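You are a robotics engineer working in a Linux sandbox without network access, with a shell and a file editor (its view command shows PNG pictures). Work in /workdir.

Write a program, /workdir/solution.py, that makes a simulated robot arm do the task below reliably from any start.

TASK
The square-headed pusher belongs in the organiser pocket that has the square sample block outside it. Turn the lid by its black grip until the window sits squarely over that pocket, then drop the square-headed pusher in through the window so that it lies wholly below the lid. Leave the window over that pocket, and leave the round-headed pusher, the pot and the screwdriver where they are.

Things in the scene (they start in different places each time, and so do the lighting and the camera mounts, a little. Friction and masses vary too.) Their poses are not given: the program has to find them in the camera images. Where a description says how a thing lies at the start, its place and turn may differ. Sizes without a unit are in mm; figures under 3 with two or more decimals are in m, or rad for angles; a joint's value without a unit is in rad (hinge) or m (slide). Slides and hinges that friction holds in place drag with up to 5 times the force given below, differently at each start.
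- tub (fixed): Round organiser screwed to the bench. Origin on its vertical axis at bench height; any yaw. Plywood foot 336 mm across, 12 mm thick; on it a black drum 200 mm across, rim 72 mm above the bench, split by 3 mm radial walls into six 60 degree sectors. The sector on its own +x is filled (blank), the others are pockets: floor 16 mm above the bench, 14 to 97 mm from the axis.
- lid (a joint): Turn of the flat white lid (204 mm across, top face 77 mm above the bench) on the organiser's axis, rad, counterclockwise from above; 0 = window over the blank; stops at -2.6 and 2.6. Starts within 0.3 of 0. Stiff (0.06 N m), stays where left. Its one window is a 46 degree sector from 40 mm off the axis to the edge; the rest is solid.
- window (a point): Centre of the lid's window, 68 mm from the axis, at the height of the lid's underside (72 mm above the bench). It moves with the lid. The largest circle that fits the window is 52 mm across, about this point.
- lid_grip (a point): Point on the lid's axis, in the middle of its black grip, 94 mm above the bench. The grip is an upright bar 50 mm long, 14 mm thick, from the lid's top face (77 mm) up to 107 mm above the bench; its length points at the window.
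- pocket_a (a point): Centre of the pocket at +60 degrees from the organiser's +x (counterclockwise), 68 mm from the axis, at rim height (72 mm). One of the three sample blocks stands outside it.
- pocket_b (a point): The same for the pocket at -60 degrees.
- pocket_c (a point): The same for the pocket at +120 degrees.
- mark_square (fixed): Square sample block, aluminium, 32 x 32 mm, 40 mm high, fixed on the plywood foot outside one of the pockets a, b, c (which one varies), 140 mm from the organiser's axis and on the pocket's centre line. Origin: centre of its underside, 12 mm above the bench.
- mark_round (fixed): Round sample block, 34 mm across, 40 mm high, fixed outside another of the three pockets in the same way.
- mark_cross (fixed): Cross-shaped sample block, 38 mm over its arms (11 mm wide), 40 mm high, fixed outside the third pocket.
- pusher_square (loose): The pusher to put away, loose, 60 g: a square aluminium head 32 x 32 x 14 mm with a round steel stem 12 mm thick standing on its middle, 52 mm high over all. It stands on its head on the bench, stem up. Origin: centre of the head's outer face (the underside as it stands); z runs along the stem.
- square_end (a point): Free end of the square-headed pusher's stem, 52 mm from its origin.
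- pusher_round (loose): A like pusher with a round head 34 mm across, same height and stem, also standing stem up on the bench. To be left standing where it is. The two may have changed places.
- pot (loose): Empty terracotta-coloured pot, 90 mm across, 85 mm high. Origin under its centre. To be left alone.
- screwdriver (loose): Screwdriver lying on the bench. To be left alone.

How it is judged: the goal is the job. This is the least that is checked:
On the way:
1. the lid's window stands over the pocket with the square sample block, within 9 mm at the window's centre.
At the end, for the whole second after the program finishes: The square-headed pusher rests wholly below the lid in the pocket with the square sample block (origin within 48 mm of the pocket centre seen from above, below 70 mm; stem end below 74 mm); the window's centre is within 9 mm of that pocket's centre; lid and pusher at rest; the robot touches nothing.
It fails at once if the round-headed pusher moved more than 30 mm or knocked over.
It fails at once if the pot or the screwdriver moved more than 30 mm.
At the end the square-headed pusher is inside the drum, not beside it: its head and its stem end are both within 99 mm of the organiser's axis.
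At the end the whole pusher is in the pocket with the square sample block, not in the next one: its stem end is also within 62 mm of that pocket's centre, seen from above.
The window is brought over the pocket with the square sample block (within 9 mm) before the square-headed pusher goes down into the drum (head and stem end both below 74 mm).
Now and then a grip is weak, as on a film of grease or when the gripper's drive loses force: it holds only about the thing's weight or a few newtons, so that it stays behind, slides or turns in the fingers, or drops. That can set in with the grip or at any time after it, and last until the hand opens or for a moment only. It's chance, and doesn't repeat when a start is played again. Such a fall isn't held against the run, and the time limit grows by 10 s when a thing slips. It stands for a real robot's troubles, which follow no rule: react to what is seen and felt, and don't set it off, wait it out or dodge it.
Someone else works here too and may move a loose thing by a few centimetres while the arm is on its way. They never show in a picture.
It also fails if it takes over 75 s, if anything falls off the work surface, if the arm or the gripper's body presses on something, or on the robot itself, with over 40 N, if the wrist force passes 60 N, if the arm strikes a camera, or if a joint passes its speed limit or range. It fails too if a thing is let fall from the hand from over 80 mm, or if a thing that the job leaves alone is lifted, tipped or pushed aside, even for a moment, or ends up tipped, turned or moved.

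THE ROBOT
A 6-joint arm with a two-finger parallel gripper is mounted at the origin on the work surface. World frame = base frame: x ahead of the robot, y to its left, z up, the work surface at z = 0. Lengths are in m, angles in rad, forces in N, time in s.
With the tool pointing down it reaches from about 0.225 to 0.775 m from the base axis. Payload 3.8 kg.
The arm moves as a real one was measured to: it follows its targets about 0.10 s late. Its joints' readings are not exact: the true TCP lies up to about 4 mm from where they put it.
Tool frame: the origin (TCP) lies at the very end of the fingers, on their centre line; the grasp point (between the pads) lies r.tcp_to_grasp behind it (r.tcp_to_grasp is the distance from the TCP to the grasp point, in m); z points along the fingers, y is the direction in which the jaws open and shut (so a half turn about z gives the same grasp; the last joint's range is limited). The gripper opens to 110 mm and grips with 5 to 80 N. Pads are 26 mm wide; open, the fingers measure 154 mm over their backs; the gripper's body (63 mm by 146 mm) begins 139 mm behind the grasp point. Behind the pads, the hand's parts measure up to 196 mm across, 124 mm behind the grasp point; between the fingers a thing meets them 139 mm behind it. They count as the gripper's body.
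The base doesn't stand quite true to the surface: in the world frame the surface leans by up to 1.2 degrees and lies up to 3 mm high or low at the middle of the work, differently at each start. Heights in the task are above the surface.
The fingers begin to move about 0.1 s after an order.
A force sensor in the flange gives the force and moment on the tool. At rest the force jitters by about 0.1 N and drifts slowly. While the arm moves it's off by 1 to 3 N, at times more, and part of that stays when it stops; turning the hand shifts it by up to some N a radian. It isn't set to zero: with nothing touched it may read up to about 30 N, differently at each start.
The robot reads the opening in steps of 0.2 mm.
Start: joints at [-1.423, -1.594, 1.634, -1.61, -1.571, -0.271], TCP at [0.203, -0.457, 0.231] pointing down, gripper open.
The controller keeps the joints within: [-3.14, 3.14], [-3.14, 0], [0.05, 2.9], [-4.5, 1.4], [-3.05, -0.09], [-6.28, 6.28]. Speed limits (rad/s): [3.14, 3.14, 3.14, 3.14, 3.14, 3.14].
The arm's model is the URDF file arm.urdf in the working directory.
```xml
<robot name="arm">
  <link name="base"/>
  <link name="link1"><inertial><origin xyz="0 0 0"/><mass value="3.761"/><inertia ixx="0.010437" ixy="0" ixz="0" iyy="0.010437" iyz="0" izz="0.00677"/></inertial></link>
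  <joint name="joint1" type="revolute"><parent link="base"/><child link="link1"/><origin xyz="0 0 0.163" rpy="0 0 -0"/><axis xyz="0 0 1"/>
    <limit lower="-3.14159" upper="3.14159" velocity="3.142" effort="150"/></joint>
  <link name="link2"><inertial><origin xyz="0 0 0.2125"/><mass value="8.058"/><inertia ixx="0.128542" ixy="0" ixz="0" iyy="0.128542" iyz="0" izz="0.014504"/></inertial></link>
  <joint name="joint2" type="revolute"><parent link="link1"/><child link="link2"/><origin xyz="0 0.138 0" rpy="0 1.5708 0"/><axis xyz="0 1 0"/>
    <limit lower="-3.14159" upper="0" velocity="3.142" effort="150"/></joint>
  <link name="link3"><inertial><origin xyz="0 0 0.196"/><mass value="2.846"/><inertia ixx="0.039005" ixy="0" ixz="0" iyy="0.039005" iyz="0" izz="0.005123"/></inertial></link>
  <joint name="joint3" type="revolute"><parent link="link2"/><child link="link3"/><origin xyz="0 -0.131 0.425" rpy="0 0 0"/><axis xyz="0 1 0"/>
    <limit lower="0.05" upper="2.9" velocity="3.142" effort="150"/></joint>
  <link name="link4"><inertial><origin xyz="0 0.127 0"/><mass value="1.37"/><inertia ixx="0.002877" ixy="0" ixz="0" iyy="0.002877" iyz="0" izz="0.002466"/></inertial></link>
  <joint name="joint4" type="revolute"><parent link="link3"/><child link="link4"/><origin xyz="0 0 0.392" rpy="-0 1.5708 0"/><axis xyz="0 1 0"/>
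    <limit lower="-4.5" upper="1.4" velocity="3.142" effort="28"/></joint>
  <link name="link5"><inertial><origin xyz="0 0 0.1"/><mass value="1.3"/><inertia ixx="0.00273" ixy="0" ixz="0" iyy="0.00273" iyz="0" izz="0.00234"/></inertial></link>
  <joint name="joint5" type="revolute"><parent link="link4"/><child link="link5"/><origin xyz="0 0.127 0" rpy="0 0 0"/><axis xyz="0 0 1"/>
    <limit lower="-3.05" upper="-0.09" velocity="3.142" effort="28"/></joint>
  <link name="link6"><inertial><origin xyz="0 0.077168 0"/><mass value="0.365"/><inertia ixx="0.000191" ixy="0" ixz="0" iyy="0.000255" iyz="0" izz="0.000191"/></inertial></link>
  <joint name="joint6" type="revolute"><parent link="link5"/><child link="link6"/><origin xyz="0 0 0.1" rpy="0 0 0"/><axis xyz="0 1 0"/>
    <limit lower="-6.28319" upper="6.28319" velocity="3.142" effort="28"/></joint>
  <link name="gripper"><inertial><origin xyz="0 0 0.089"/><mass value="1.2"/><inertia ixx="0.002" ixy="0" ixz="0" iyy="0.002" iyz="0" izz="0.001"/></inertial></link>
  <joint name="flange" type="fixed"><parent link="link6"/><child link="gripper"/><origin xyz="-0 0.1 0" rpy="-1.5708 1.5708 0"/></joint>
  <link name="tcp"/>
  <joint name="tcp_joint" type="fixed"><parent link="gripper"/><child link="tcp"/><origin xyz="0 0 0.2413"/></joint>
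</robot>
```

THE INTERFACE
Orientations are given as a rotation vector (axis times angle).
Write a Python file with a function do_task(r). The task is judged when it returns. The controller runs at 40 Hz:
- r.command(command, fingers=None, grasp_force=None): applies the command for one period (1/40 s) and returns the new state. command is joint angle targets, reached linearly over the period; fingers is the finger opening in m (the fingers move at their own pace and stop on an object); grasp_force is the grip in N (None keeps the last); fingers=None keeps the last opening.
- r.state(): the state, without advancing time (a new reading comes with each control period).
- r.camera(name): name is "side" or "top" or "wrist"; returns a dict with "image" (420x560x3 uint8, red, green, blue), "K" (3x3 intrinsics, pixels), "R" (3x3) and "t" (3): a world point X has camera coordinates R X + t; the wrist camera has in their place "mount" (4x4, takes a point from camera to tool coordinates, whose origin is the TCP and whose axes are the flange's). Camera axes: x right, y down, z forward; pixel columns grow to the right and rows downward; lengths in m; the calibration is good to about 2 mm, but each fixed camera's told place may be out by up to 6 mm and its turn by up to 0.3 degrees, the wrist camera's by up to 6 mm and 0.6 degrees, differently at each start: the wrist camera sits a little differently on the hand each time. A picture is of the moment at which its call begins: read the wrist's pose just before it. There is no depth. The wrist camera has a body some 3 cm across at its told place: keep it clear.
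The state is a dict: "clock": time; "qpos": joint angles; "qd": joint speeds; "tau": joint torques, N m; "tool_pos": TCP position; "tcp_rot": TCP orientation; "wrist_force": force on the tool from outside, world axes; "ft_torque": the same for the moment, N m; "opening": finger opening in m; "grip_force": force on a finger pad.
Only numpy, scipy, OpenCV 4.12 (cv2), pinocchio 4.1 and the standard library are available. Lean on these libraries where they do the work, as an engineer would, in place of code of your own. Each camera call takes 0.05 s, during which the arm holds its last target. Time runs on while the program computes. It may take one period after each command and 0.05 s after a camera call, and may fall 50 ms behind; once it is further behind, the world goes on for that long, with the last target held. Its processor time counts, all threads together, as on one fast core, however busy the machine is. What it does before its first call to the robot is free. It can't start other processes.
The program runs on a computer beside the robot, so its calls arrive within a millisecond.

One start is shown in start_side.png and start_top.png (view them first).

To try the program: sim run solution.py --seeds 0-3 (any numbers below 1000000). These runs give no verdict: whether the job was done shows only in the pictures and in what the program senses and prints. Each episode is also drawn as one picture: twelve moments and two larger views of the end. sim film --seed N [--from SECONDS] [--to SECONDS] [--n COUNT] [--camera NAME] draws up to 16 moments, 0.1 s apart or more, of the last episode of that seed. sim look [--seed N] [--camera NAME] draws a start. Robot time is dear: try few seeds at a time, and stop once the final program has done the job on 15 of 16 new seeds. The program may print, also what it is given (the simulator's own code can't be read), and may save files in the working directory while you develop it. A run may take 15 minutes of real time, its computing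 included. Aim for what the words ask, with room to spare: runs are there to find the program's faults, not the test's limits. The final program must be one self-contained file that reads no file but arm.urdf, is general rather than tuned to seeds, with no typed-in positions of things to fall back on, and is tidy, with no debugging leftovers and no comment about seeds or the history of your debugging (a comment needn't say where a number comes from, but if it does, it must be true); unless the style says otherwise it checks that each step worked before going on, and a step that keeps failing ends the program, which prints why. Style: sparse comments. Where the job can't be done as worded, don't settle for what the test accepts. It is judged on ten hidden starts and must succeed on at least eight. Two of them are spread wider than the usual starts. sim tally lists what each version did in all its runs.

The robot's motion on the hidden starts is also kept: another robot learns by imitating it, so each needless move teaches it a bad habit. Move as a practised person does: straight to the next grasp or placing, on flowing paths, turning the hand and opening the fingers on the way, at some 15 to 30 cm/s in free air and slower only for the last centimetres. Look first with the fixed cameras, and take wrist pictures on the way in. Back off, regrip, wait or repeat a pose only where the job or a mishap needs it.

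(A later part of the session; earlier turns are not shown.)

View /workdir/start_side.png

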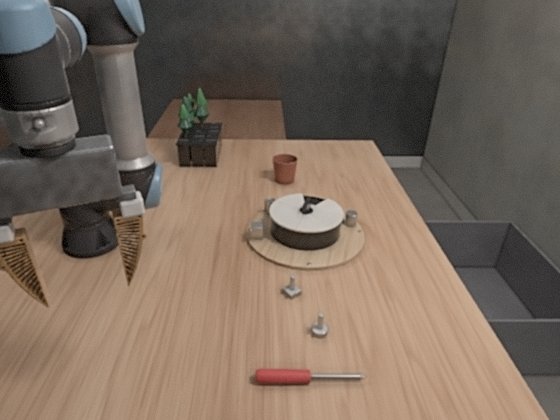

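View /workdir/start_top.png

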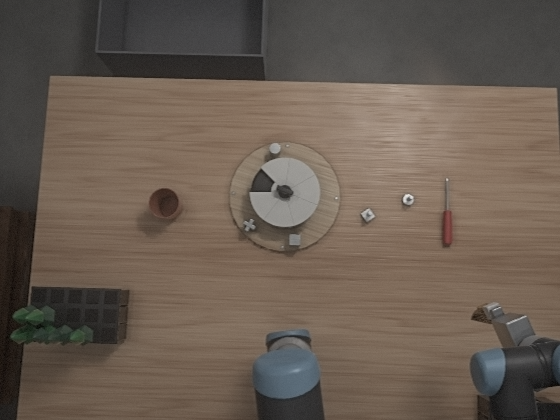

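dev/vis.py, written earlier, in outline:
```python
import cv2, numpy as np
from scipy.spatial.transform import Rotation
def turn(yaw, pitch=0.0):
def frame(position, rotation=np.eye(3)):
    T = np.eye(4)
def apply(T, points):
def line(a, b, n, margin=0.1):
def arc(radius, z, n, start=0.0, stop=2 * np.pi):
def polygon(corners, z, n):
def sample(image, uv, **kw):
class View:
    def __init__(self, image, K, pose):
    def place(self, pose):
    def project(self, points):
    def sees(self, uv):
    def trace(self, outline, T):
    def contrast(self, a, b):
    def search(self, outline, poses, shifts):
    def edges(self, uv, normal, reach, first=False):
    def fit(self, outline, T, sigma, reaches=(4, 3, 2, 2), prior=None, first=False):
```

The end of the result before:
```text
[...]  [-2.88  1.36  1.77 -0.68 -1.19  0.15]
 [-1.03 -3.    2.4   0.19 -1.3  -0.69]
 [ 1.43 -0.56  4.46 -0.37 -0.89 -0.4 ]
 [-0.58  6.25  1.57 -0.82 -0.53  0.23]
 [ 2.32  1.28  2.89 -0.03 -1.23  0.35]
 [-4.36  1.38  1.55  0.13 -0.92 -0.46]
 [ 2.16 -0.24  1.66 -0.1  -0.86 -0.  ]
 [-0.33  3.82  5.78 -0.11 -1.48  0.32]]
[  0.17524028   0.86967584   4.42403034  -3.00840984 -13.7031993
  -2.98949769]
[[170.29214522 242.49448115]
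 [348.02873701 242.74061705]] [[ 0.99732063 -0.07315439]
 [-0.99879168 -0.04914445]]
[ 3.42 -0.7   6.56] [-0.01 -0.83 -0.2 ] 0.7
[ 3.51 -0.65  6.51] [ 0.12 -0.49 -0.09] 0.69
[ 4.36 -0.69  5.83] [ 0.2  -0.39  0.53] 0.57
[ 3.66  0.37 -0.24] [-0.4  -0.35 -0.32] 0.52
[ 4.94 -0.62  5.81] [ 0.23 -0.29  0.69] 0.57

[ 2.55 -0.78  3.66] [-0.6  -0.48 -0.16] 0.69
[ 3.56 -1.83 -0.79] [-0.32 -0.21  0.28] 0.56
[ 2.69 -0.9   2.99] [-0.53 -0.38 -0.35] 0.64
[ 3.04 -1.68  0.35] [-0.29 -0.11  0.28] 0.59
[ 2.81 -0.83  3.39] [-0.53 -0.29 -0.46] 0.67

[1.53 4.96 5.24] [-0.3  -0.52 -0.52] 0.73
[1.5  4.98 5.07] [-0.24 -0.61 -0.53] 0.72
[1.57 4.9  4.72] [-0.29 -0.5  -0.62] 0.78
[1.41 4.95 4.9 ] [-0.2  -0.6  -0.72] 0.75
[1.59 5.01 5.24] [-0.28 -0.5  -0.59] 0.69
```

```bash
cd /workdir; sed -i 's/^SG=1/SG=-1/' dev/fing.py; python3 dev/fing.py
```

View /workdir/pics/m.png

```text
[ 1.231e+01  1.176e+01  3.000e-02 -1.500e-01  6.100e-01  3.080e+01] 0.308403989054161
[12.29 11.78  0.05 -0.18  0.92 30.51] 0.32796335290892
[12.32 11.68  0.06 -0.17  0.86 30.72] 0.3281253110543999
[12.33 11.75  0.06 -0.18  0.79 30.5 ] 0.32968250483337913
[[ 2.44 -0.98  0.92  0.37 -0.36  0.14]
 [ 1.52 -1.03 -2.15 -0.48 -0.09 -0.28]
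 [ 0.54  4.34 -1.34 -0.13 -0.06 -0.26]
 [-2.95  0.33  4.2  -0.13  0.1  -0.4 ]
 [-6.19 -1.29  2.25 -0.08 -0.08  0.16]
 [-1.48 -1.33 -4.81 -0.2   0.06 -0.27]
 [-0.98  1.55 -2.3   0.05  0.5  -0.38]
 [-0.35  1.9  -1.53  0.23 -0.09  0.23]
 [-2.64 -2.39 -1.34 -0.12 -0.82 -0.06]
 [ 1.39  4.42  2.28 -0.25  0.   -0.32]
 [ 2.7  -2.16  1.84  0.48 -0.07  0.05]
 [-3.41  1.03 -4.27 -0.58 -0.15  0.22]
 [-2.29 -3.33 -2.45 -0.06 -0.76  0.14]
 [ 0.29 -0.87 -1.44 -0.32 -0.43 -0.3 ]
 [-1.95  6.03 -3.8  -0.3  -0.09 -0.34]
 [ 1.56  1.03 -3.    0.22 -0.22  0.09]
 [-5.49  0.88 -3.95  0.01 -0.36  0.26]
 [ 1.33 -0.57 -4.5  -0.02 -0.14  0.18]
 [-1.08  3.45 -0.27  0.07 -0.6   0.36]]
[-0.89664219  0.58138185 -1.35053877 -1.13300577 -3.34671804 -0.71560961]
[[172.63891064 243.04205448]
 [345.70974115 242.98804665]] [[-0.99743516  0.07157591]
 [ 0.99886843  0.04755897]]
[ 2.29 -1.07  0.59] [ 0.02 -0.43  0.26] 0.76
[ 2.28 -1.02  0.66] [ 0.19 -0.11  0.29] 0.77
[ 2.53 -0.86  1.15] [ 0.34 -0.33  0.05] 0.67
[ 3.62 -2.01  6.72] [ 0.6  -0.21  0.47] 0.68
[ 2.51 -0.77  1.12] [ 0.6  -0.3   0.01] 0.76

[ 1.39 -1.03 -2.34] [-0.49 -0.03 -0.25] 0.82
[ 1.55 -1.15 -2.24] [-0.64 -0.11 -0.22] 0.83
[ 1.3  -1.22 -2.83] [-0.46 -0.03 -0.16] 0.78
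[ 1.93 -0.75 -1.22] [-0.14 -0.09 -0.47] 0.7
[ 1.45 -1.03 -2.14] [-0.08 -0.34 -0.39] 0.74

[ 0.63  4.47 -1.2 ] [-0.14  0.05 -0.29] 0.87
[ 0.61  4.49 -1.23] [-0.11 -0.01 -0.29] 0.85
[ 0.58  4.37 -1.4 ] [-0.18  0.08 -0.2 ] 0.76
[ 0.54  4.44 -1.44] [-0.05  0.   -0.4 ] 0.85
[ 0.73  4.45 -0.49] [-0.49 -0.44 -0.16] 0.71
```

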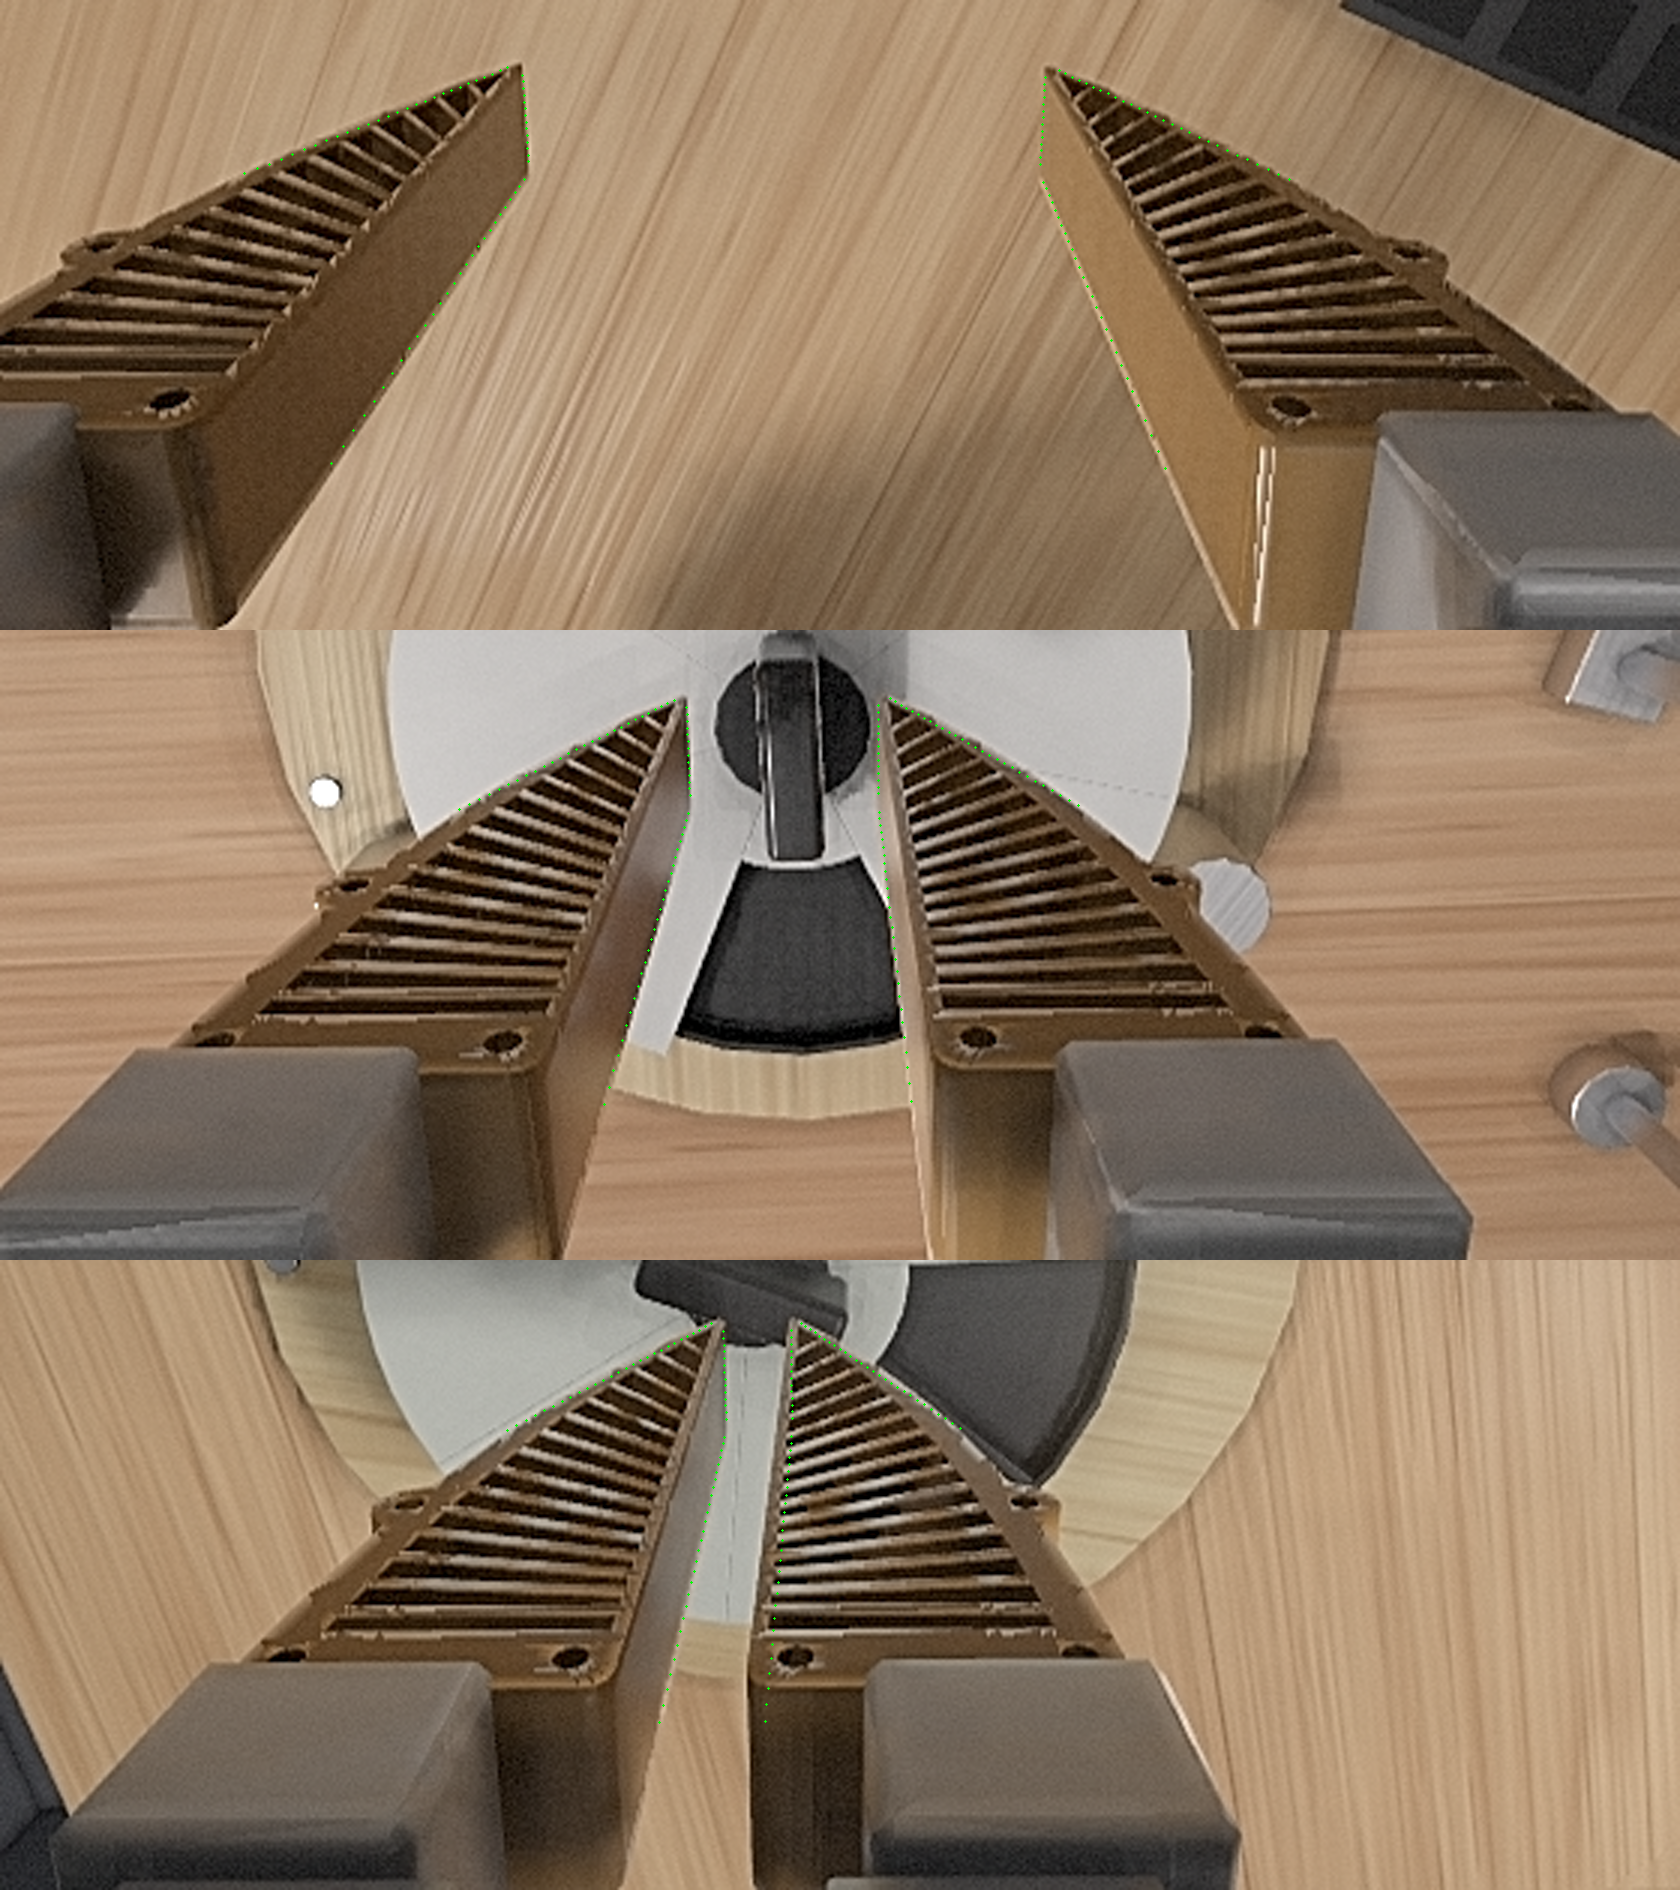

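```bash
cd /workdir; for s in $(seq 16 39); do p=$(sim look --seed $s --camera top | awk '{print $2}'); mv $p data/top_$s.png; done
cat > dev/scene.py <<'E'
from vis import *
from itertools import permutations
LID_TOP, LID_RADIUS, WINDOW_INNER, WINDOW_HALF = .077,.102,.040,np.radians(23)
BLOCK_RADIUS, BLOCK_TOP, HEAD_TOP, PUSHER_TOP, FOOT_RADIUS=.14,.052,.014,.052,.168
POCKETS=np.radians([60,-60,120])
def heading(a): return np.array([np.cos(a),np.sin(a),0.0])
def yaw_of(T): return np.arctan2(T[1,0],T[0,0])
def wrap(a,period=2*np.pi): return (a+period/2)%period-period/2
def box(h): return [(h,h),(-h,h),(-h,-h),(h,-h)]
def cross(a,b):
    arm=np.array([(b,-b),(a,-b),(a,b)]); return [tuple(p) for k in range(4) for p in arm@turn(k*np.pi/2)[:2,:2].T]
LID=np.concatenate([arc(LID_RADIUS,LID_TOP,110,WINDOW_HALF+.03,2*np.pi-WINDOW_HALF-.03),arc(WINDOW_INNER,LID_TOP,8,-.33,.33)]+
   [line(WINDOW_INNER*heading(a)+[0,0,LID_TOP],.095*heading(a)+[0,0,LID_TOP],18) for a in(-WINDOW_HALF,WINDOW_HALF)])
BLOCKS={'square':polygon(box(.016),BLOCK_TOP,9),'round':arc(.017,BLOCK_TOP,36),'cross':polygon(cross(.019,.0055),BLOCK_TOP,3)}
HEADS={'square':polygon(box(.016),HEAD_TOP,12),'round':arc(.017,HEAD_TOP,48)}
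def fingers(o):
    h=o/2; out=[]
    for s in(1,-1):
        w=.0123
        out.append(np.concatenate([line((-w,s*h,0),(w,s*h,0),14),line((w,s*h,0),(w,s*h,-.1),28,.04),line((-w,s*(h+.0305),-.06),(-w,s*(h+.0008),0),28,.05)])[:,::-s])
    return np.concatenate(out)
def calibrate(shot,o):
    v=View(shot['image'],shot['K'],shot['mount']); m=fingers(o)
    T=v.search(m,[frame([0,0,z]) for z in(-.004,0,.004)],grid(.009,.001))[1]
    T,q,_=v.fit(m,T,[.004]*3+[.004]*3,(4,4,3,3),np.eye(4),True)
    return np.linalg.inv(T)@shot['mount'],q
def hide(v,points,grow=0):
    hull=cv2.convexHull(np.clip(v.project(points),-3000,3000).round().astype(np.int32))
    cv2.fillConvexPoly(v.clear,hull,0)
    if grow: cv2.polylines(v.clear,[hull],True,0,2*grow)
def wrist_view(shot,st,mount):
    tool=frame(st['tool_pos'],cv2.Rodrigues(st['tcp_rot'])[0]); v=View(shot['image'],shot['K'],tool@mount)
    h=st['opening']/2
    for s in(1,-1):
        hide(v,apply(tool,np.array([(x,s*(h+y),z) for x in(-.013,.013) for y,z in((0,0),(.001,0),(.036,-.066),(.056,-.14),(0,-.14))])),3)
    return v
def plan_map(v,image,centre,span,step):
    n=int(span/step); A=np.array([[step,0,centre[0]-n*step],[0,step,centre[1]-n*step],[0,0,centre[2]],[0,0,1]])
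    return cv2.warpPerspective(image,v.P@A,(2*n+1,2*n+1),flags=cv2.INTER_LINEAR|cv2.WARP_INVERSE_MAP),A[:3]
def ring(a,b,step):
    n=int(b/step); d=np.hypot(*np.mgrid[-n:n+1,-n:n+1])*step; k=((d>=a)&(d<=b)).astype(np.float32); return k/k.sum()
def find_lid(v):
    white=v.light*np.clip(1-v.warmth/.3,0,1)
    m,A=plan_map(v,white,(.45,0,LID_TOP),.6,.005)
    resp=cv2.filter2D(m,-1,ring(.03,.097,.005))-cv2.filter2D(m,-1,ring(.107,.14,.005))
    c=A@[*cv2.minMaxLoc(resp)[3],1]-[0,0,LID_TOP]
    T=v.search(LID,[frame(c,turn(window_angle(v,frame(c))))],grid(.012,.002))[1]
    return v.fit(LID,T,[.01,.01,1e-5,1e-5,1e-5,.2],(3,2,2))
def window_angle(v,T):
    a=np.linspace(0,2*np.pi,180,endpoint=False)
    uv=v.project(T[:3,3]+np.concatenate([arc(r,LID_TOP,180)[None,:,0] for r in(.055,.07,.085)]))
    l=sample(v.light,uv).mean(0); k=np.convolve(np.r_[l[-11:],l,l[:11]],np.ones(23),'valid')
    return a[k.argmin()]+np.pi/180
def find_tub(v,lid):
    a=yaw_of(lid)+np.arange(-.42,.42,.01)
    spots=np.array([[heading(x+p)*BLOCK_RADIUS+[0,0,BLOCK_TOP] for p in POCKETS] for x in a]).reshape(-1,1,3)+lid[:3,3]
    w=sample(v.warmth,v.project(spots+grid(.012,.004))).reshape(len(a),-1).mean(1)
    return a[w.argmin()]
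def match(v,outlines,p,span,step,sig,reaches):
    out={}
    for name,o in outlines.items():
        s,T=v.search(o,[frame(p,turn(a)) for a in np.arange(0,np.pi/2,np.pi/2 if name=='round' else np.pi/16)],grid(span,step))
        T,q,seen=v.fit(o,T,sig,reaches); out[name]=(T,q,seen,s)
    return out
def grey_spots(v,centre,span,step=.0025):
    m,A=plan_map(v,cv2.merge([v.warmth*v.clear,v.clear.astype(np.float32)]),centre,span,step)
    inner=cv2.filter2D(m,-1,ring(0,.015,step)); outer=cv2.filter2D(m,-1,ring(.025,.036,step))
    a=inner[...,0]/(inner[...,1]+1e-3); b=outer[...,0]/(outer[...,1]+1e-3)
    r=(b-a)/np.maximum(b,.3)*(inner[...,1]>.6)*(outer[...,1]>.3)
    out=[]
    for _ in range(4):
        _,s,_,p=cv2.minMaxLoc(r); out.append((s,A@[*p,1])); cv2.circle(r,p,int(.03/step),0,-1)
    return out
def hide_tub(v,lid):
    hide(v,apply(lid,np.concatenate([arc(.163,BLOCK_TOP,24)[:,0],arc(.165,0,24)[:,0]])))
E
cat > dev/t1.py <<'E'
import sys,pickle,glob,time; sys.path.insert(0,'dev')
from scene import *
c=pickle.load(open('data/start_0.04531.pkl','rb'))['top']
rows=[]
for s in range(4,40):
    im=cv2.imread(f'data/top_{s}.png')[...,::-1].copy(); t0=time.time()
    v=View(im,c['K'],np.linalg.inv(frame(c['t'],c['R'])))
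    lid,q,_=find_lid(v); tub=find_tub(v,lid); tiles=[];txt=''
    def tile(p,z,t):
        m=plan_map(v,im,p+[0,0,z],.03,.0005)[0][...,::-1].copy(); cv2.putText(m,t,(2,12),0,.42,(0,255,0),1); tiles.append(m)
    for p in POCKETS:
        pos=lid[:3,3]+BLOCK_RADIUS*heading(tub+p); o=match(v,BLOCKS,pos,.0045,.0015,[.003,.003,1e-5,1e-5,1e-5,.2],(1.5,1.5))
        tile(pos,BLOCK_TOP,' '.join('%d'%(100*x[3]) for x in o.values())+'|'+' '.join('%d'%(10*x[1]) for x in o.values()))
        k=max(o,key=lambda k:o[k][3]); txt+=' %s %d'%(k[0],np.degrees(wrap(yaw_of(o[k][0])-tub-p,np.pi/2)))
    hide_tub(v,lid); sp=grey_spots(v,(.45,0,HEAD_TOP),.55)
    for g,p in sp[:2]:
        o=match(v,HEADS,p-[0,0,HEAD_TOP],.0045,.0015,[.003,.003,1e-5,1e-5,1e-5,.2],(1.5,1.5))
        tile(p,0,' '.join('%d'%(100*x[3]) for x in o.values())+'|'+' '.join('%d'%(100*x[1]) for x in o.values()))
    print(s,lid[:2,3].round(3),round(q,2),round(wrap(yaw_of(lid)-tub),2),txt,[(round(g,2),p[:2].round(2).tolist()) for g,p in sp],round(time.time()-t0,2))
    rows.append(np.hstack(tiles))
cv2.imwrite('pics/m.png',np.hstack([np.vstack(rows[i*12:i*12+12]) for i in range(3)]))
E
python3 dev/t1.py
```

View /workdir/pics/m.png

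```text
4 [0.516 0.09 ] 0.73 0.26  s 8 c -39 r 35 [(0.84, [0.53, -0.25]), (0.8, [0.4, -0.26]), (0.67, [0.18, -0.02]), (0.66, [0.13, -0.55])] 0.21
5 [0.53  0.204] 0.97 -0.01  r 0 s 29 s 37 [(0.79, [0.49, -0.3]), (0.78, [0.57, -0.33]), (0.75, [0.18, 0.06]), (0.69, [0.2, -0.02])] 0.18
6 [0.453 0.192] 0.98 -0.17  c -39 s -43 r -11 [(0.69, [0.54, -0.28]), (0.68, [0.49, -0.22]), (0.65, [0.16, 0.08]), (0.64, [0.24, -0.55])] 0.18
7 [0.557 0.069] 0.98 0.07  s -6 r -10 s -7 [(0.85, [0.06, -0.55]), (0.85, [0.43, -0.2]), (0.76, [0.53, -0.28]), (0.75, [0.19, -0.03])] 0.19
8 [0.551 0.186] 0.98 0.05  c 23 s -38 r 38 [(0.82, [0.18, -0.0]), (0.82, [0.48, -0.15]), (0.79, [0.44, -0.2]), (0.78, [0.18, 0.08])] 0.14
9 [0.545 0.021] 0.74 0.13  r 22 r -37 c -9 [(0.85, [0.18, 0.06]), (0.79, [0.07, -0.55]), (0.77, [0.42, -0.19]), (0.73, [0.19, -0.03])] 0.15
10 [0.582 0.094] 0.9 -0.23  c -30 r 2 r 2 [(0.91, [0.56, -0.24]), (0.84, [0.49, -0.25]), (0.79, [0.2, 0.08]), (0.72, [0.13, -0.48])] 0.2
11 [ 0.105 -0.59 ] 0.31 -0.03  c 2 c 9 c 21 [(0.79, [0.35, -0.27]), (0.74, [0.19, -0.04]), (0.71, [0.6, -0.29]), (0.65, [0.13, -0.07])] 0.17
12 [0.547 0.176] 0.97 0.24  s 0 c -34 r -25 [(0.81, [0.47, -0.29]), (0.76, [0.07, -0.55]), (0.73, [0.66, -0.2]), (0.71, [0.19, -0.02])] 0.18
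13 [0.592 0.054] 0.93 0.18  s -3 r -32 s 11 [(0.81, [0.65, -0.23]), (0.8, [0.18, 0.06]), (0.77, [0.5, -0.24]), (0.68, [0.19, -0.02])] 0.17
14 [ 0.588 -0.004] 0.98 0.29  c 31 s -14 r -43 [(0.8, [0.21, -0.01]), (0.77, [0.28, -0.55]), (0.76, [0.43, -0.22]), (0.75, [0.66, -0.3])] 0.18
15 [0.491 0.156] 0.83 0.03  r 13 s -39 c -1 [(0.74, [0.49, -0.3]), (0.71, [0.08, -0.55]), (0.66, [0.64, -0.24]), (0.65, [0.16, -0.54])] 0.17
16 [0.449 0.204] 0.78 -0.22  s -34 c 3 r -3 [(0.98, [0.14, -0.55]), (0.83, [0.18, -0.05]), (0.83, [0.48, -0.32]), (0.78, [0.6, -0.25])] 0.19
17 [0.508 0.159] 0.99 0.06  r -1 c 27 s -22 [(0.78, [0.6, -0.24]), (0.77, [0.18, 0.05]), (0.74, [0.04, -0.55]), (0.73, [0.43, -0.27])] 0.2
18 [0.548 0.165] 0.86 0.09  r -15 s -21 s -25 [(0.85, [0.54, -0.43]), (0.79, [0.47, -0.2]), (0.67, [0.16, -0.51]), (0.63, [0.15, 0.1])] 0.17
19 [0.543 0.177] 0.88 -0.03  s 34 c -21 r 34 [(0.83, [0.59, -0.33]), (0.81, [0.43, -0.16]), (0.76, [0.26, -0.55]), (0.74, [0.18, -0.01])] 0.13
20 [0.624 0.026] 0.95 -0.3  s 5 s 2 r -24 [(0.8, [0.08, -0.55]), (0.7, [0.19, 0.07]), (0.66, [0.16, -0.52]), (0.65, [0.5, -0.29])] 0.17
21 [0.549 0.216] 0.96 -0.19  c 43 r 28 s 31 [(0.81, [0.16, 0.07]), (0.79, [0.17, -0.01]), (0.75, [0.43, -0.36]), (0.73, [0.26, -0.55])] 0.17
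22 [0.578 0.066] 0.97 -0.08  r -11 s -3 c -8 [(1.05, [0.13, -0.55]), (0.96, [0.1, -0.55]), (0.79, [0.52, -0.28]), (0.75, [0.19, -0.04])] 0.16
23 [0.574 0.236] 0.86 0.11  r -14 c -37 s 40 [(0.83, [0.5, -0.2]), (0.76, [0.16, -0.52]), (0.76, [0.21, -0.02]), (0.74, [0.6, -0.16])] 0.2
24 [0.473 0.156] 0.96 -0.1  s 1 r -40 c -21 [(0.86, [0.05, -0.55]), (0.85, [0.52, -0.37]), (0.81, [0.58, -0.29]), (0.76, [0.13, -0.53])] 0.2
25 [ 0.56  -0.026] 0.75 0.17  c 33 s -9 r 44 [(0.7, [0.21, -0.03]), (0.69, [0.47, -0.26]), (0.66, [0.7, -0.21]), (0.63, [0.18, -0.53])] 0.18
26 [0.56 0.09] 0.86 -0.1  r 24 c 43 s 36 [(0.76, [0.64, -0.16]), (0.75, [0.48, -0.33]), (0.69, [0.18, 0.06]), (0.67, [0.12, -0.52])] 0.14
27 [0.575 0.11 ] 0.89 -0.14  s 9 c -38 r 38 [(0.78, [0.6, -0.39]), (0.78, [0.46, -0.26]), (0.77, [0.09, -0.55]), (0.73, [0.18, -0.53])] 0.18
28 [0.529 0.061] 0.79 0.07  c 19 r -38 s 1 [(0.79, [0.18, -0.03]), (0.78, [0.05, -0.55]), (0.75, [0.13, -0.52]), (0.72, [0.43, -0.37])] 0.18
29 [0.443 0.19 ] 0.98 -0.28  r -11 c 38 s -37 [(0.84, [0.17, 0.03]), (0.82, [0.56, -0.2]), (0.81, [0.19, -0.05]), (0.78, [0.53, -0.28])] 0.17
30 [0.439 0.214] 0.99 0.15  s 3 r 22 c -11 [(0.9, [0.08, -0.55]), (0.88, [0.16, -0.55]), (0.82, [0.54, -0.19]), (0.82, [0.49, -0.16])] 0.15
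31 [0.479 0.189] 0.89 -0.3  s -42 r -13 s 39 [(0.78, [0.52, -0.23]), (0.7, [0.18, -0.0]), (0.7, [0.43, -0.18]), (0.69, [0.07, -0.51])] 0.17
32 [0.549 0.229] 0.97 -0.21  c 33 s -18 r 29 [(0.78, [0.09, -0.55]), (0.74, [0.57, -0.28]), (0.73, [0.52, -0.2]), (0.71, [0.18, -0.53])] 0.17
33 [0.554 0.191] 0.9 0.01  s 1 r 40 s -25 [(0.89, [0.19, 0.05]), (0.87, [0.04, -0.55]), (0.84, [0.2, -0.03]), (0.8, [0.65, -0.15])] 0.17
34 [0.528 0.244] 0.85 -0.23  r -24 s -3 c 4 [(0.74, [0.57, -0.24]), (0.74, [0.42, -0.23]), (0.69, [0.19, -0.02]), (0.58, [0.14, -0.53])] 0.15
35 [0.623 0.029] 0.95 0.05  s -32 r 6 s -16 [(0.82, [0.05, -0.55]), (0.71, [0.63, -0.31]), (0.69, [0.13, -0.55]), (0.66, [0.36, -0.36])] 0.16
36 [0.475 0.136] 0.98 -0.02  r 41 s 0 s -3 [(0.78, [0.19, -0.0]), (0.77, [0.55, -0.3]), (0.76, [0.18, 0.08]), (0.76, [0.47, -0.21])] 0.19
37 [0.533 0.183] 0.97 0.12  r 17 s 27 c 38 [(0.81, [0.47, -0.13]), (0.8, [0.16, 0.03]), (0.78, [0.44, -0.31]), (0.73, [0.18, -0.05])] 0.18
38 [0.579 0.161] 0.94 -0.06  s 28 s 11 r 25 [(0.87, [0.11, -0.55]), (0.75, [0.17, -0.55]), (0.74, [0.62, -0.21]), (0.69, [0.44, -0.2])] 0.19
39 [0.463 0.177] 0.8 0.27  c 27 s 41 r 9 [(0.77, [0.29, -0.55]), (0.67, [0.2, -0.02]), (0.67, [0.17, -0.5]), (0.66, [0.58, -0.24])] 0.19
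```

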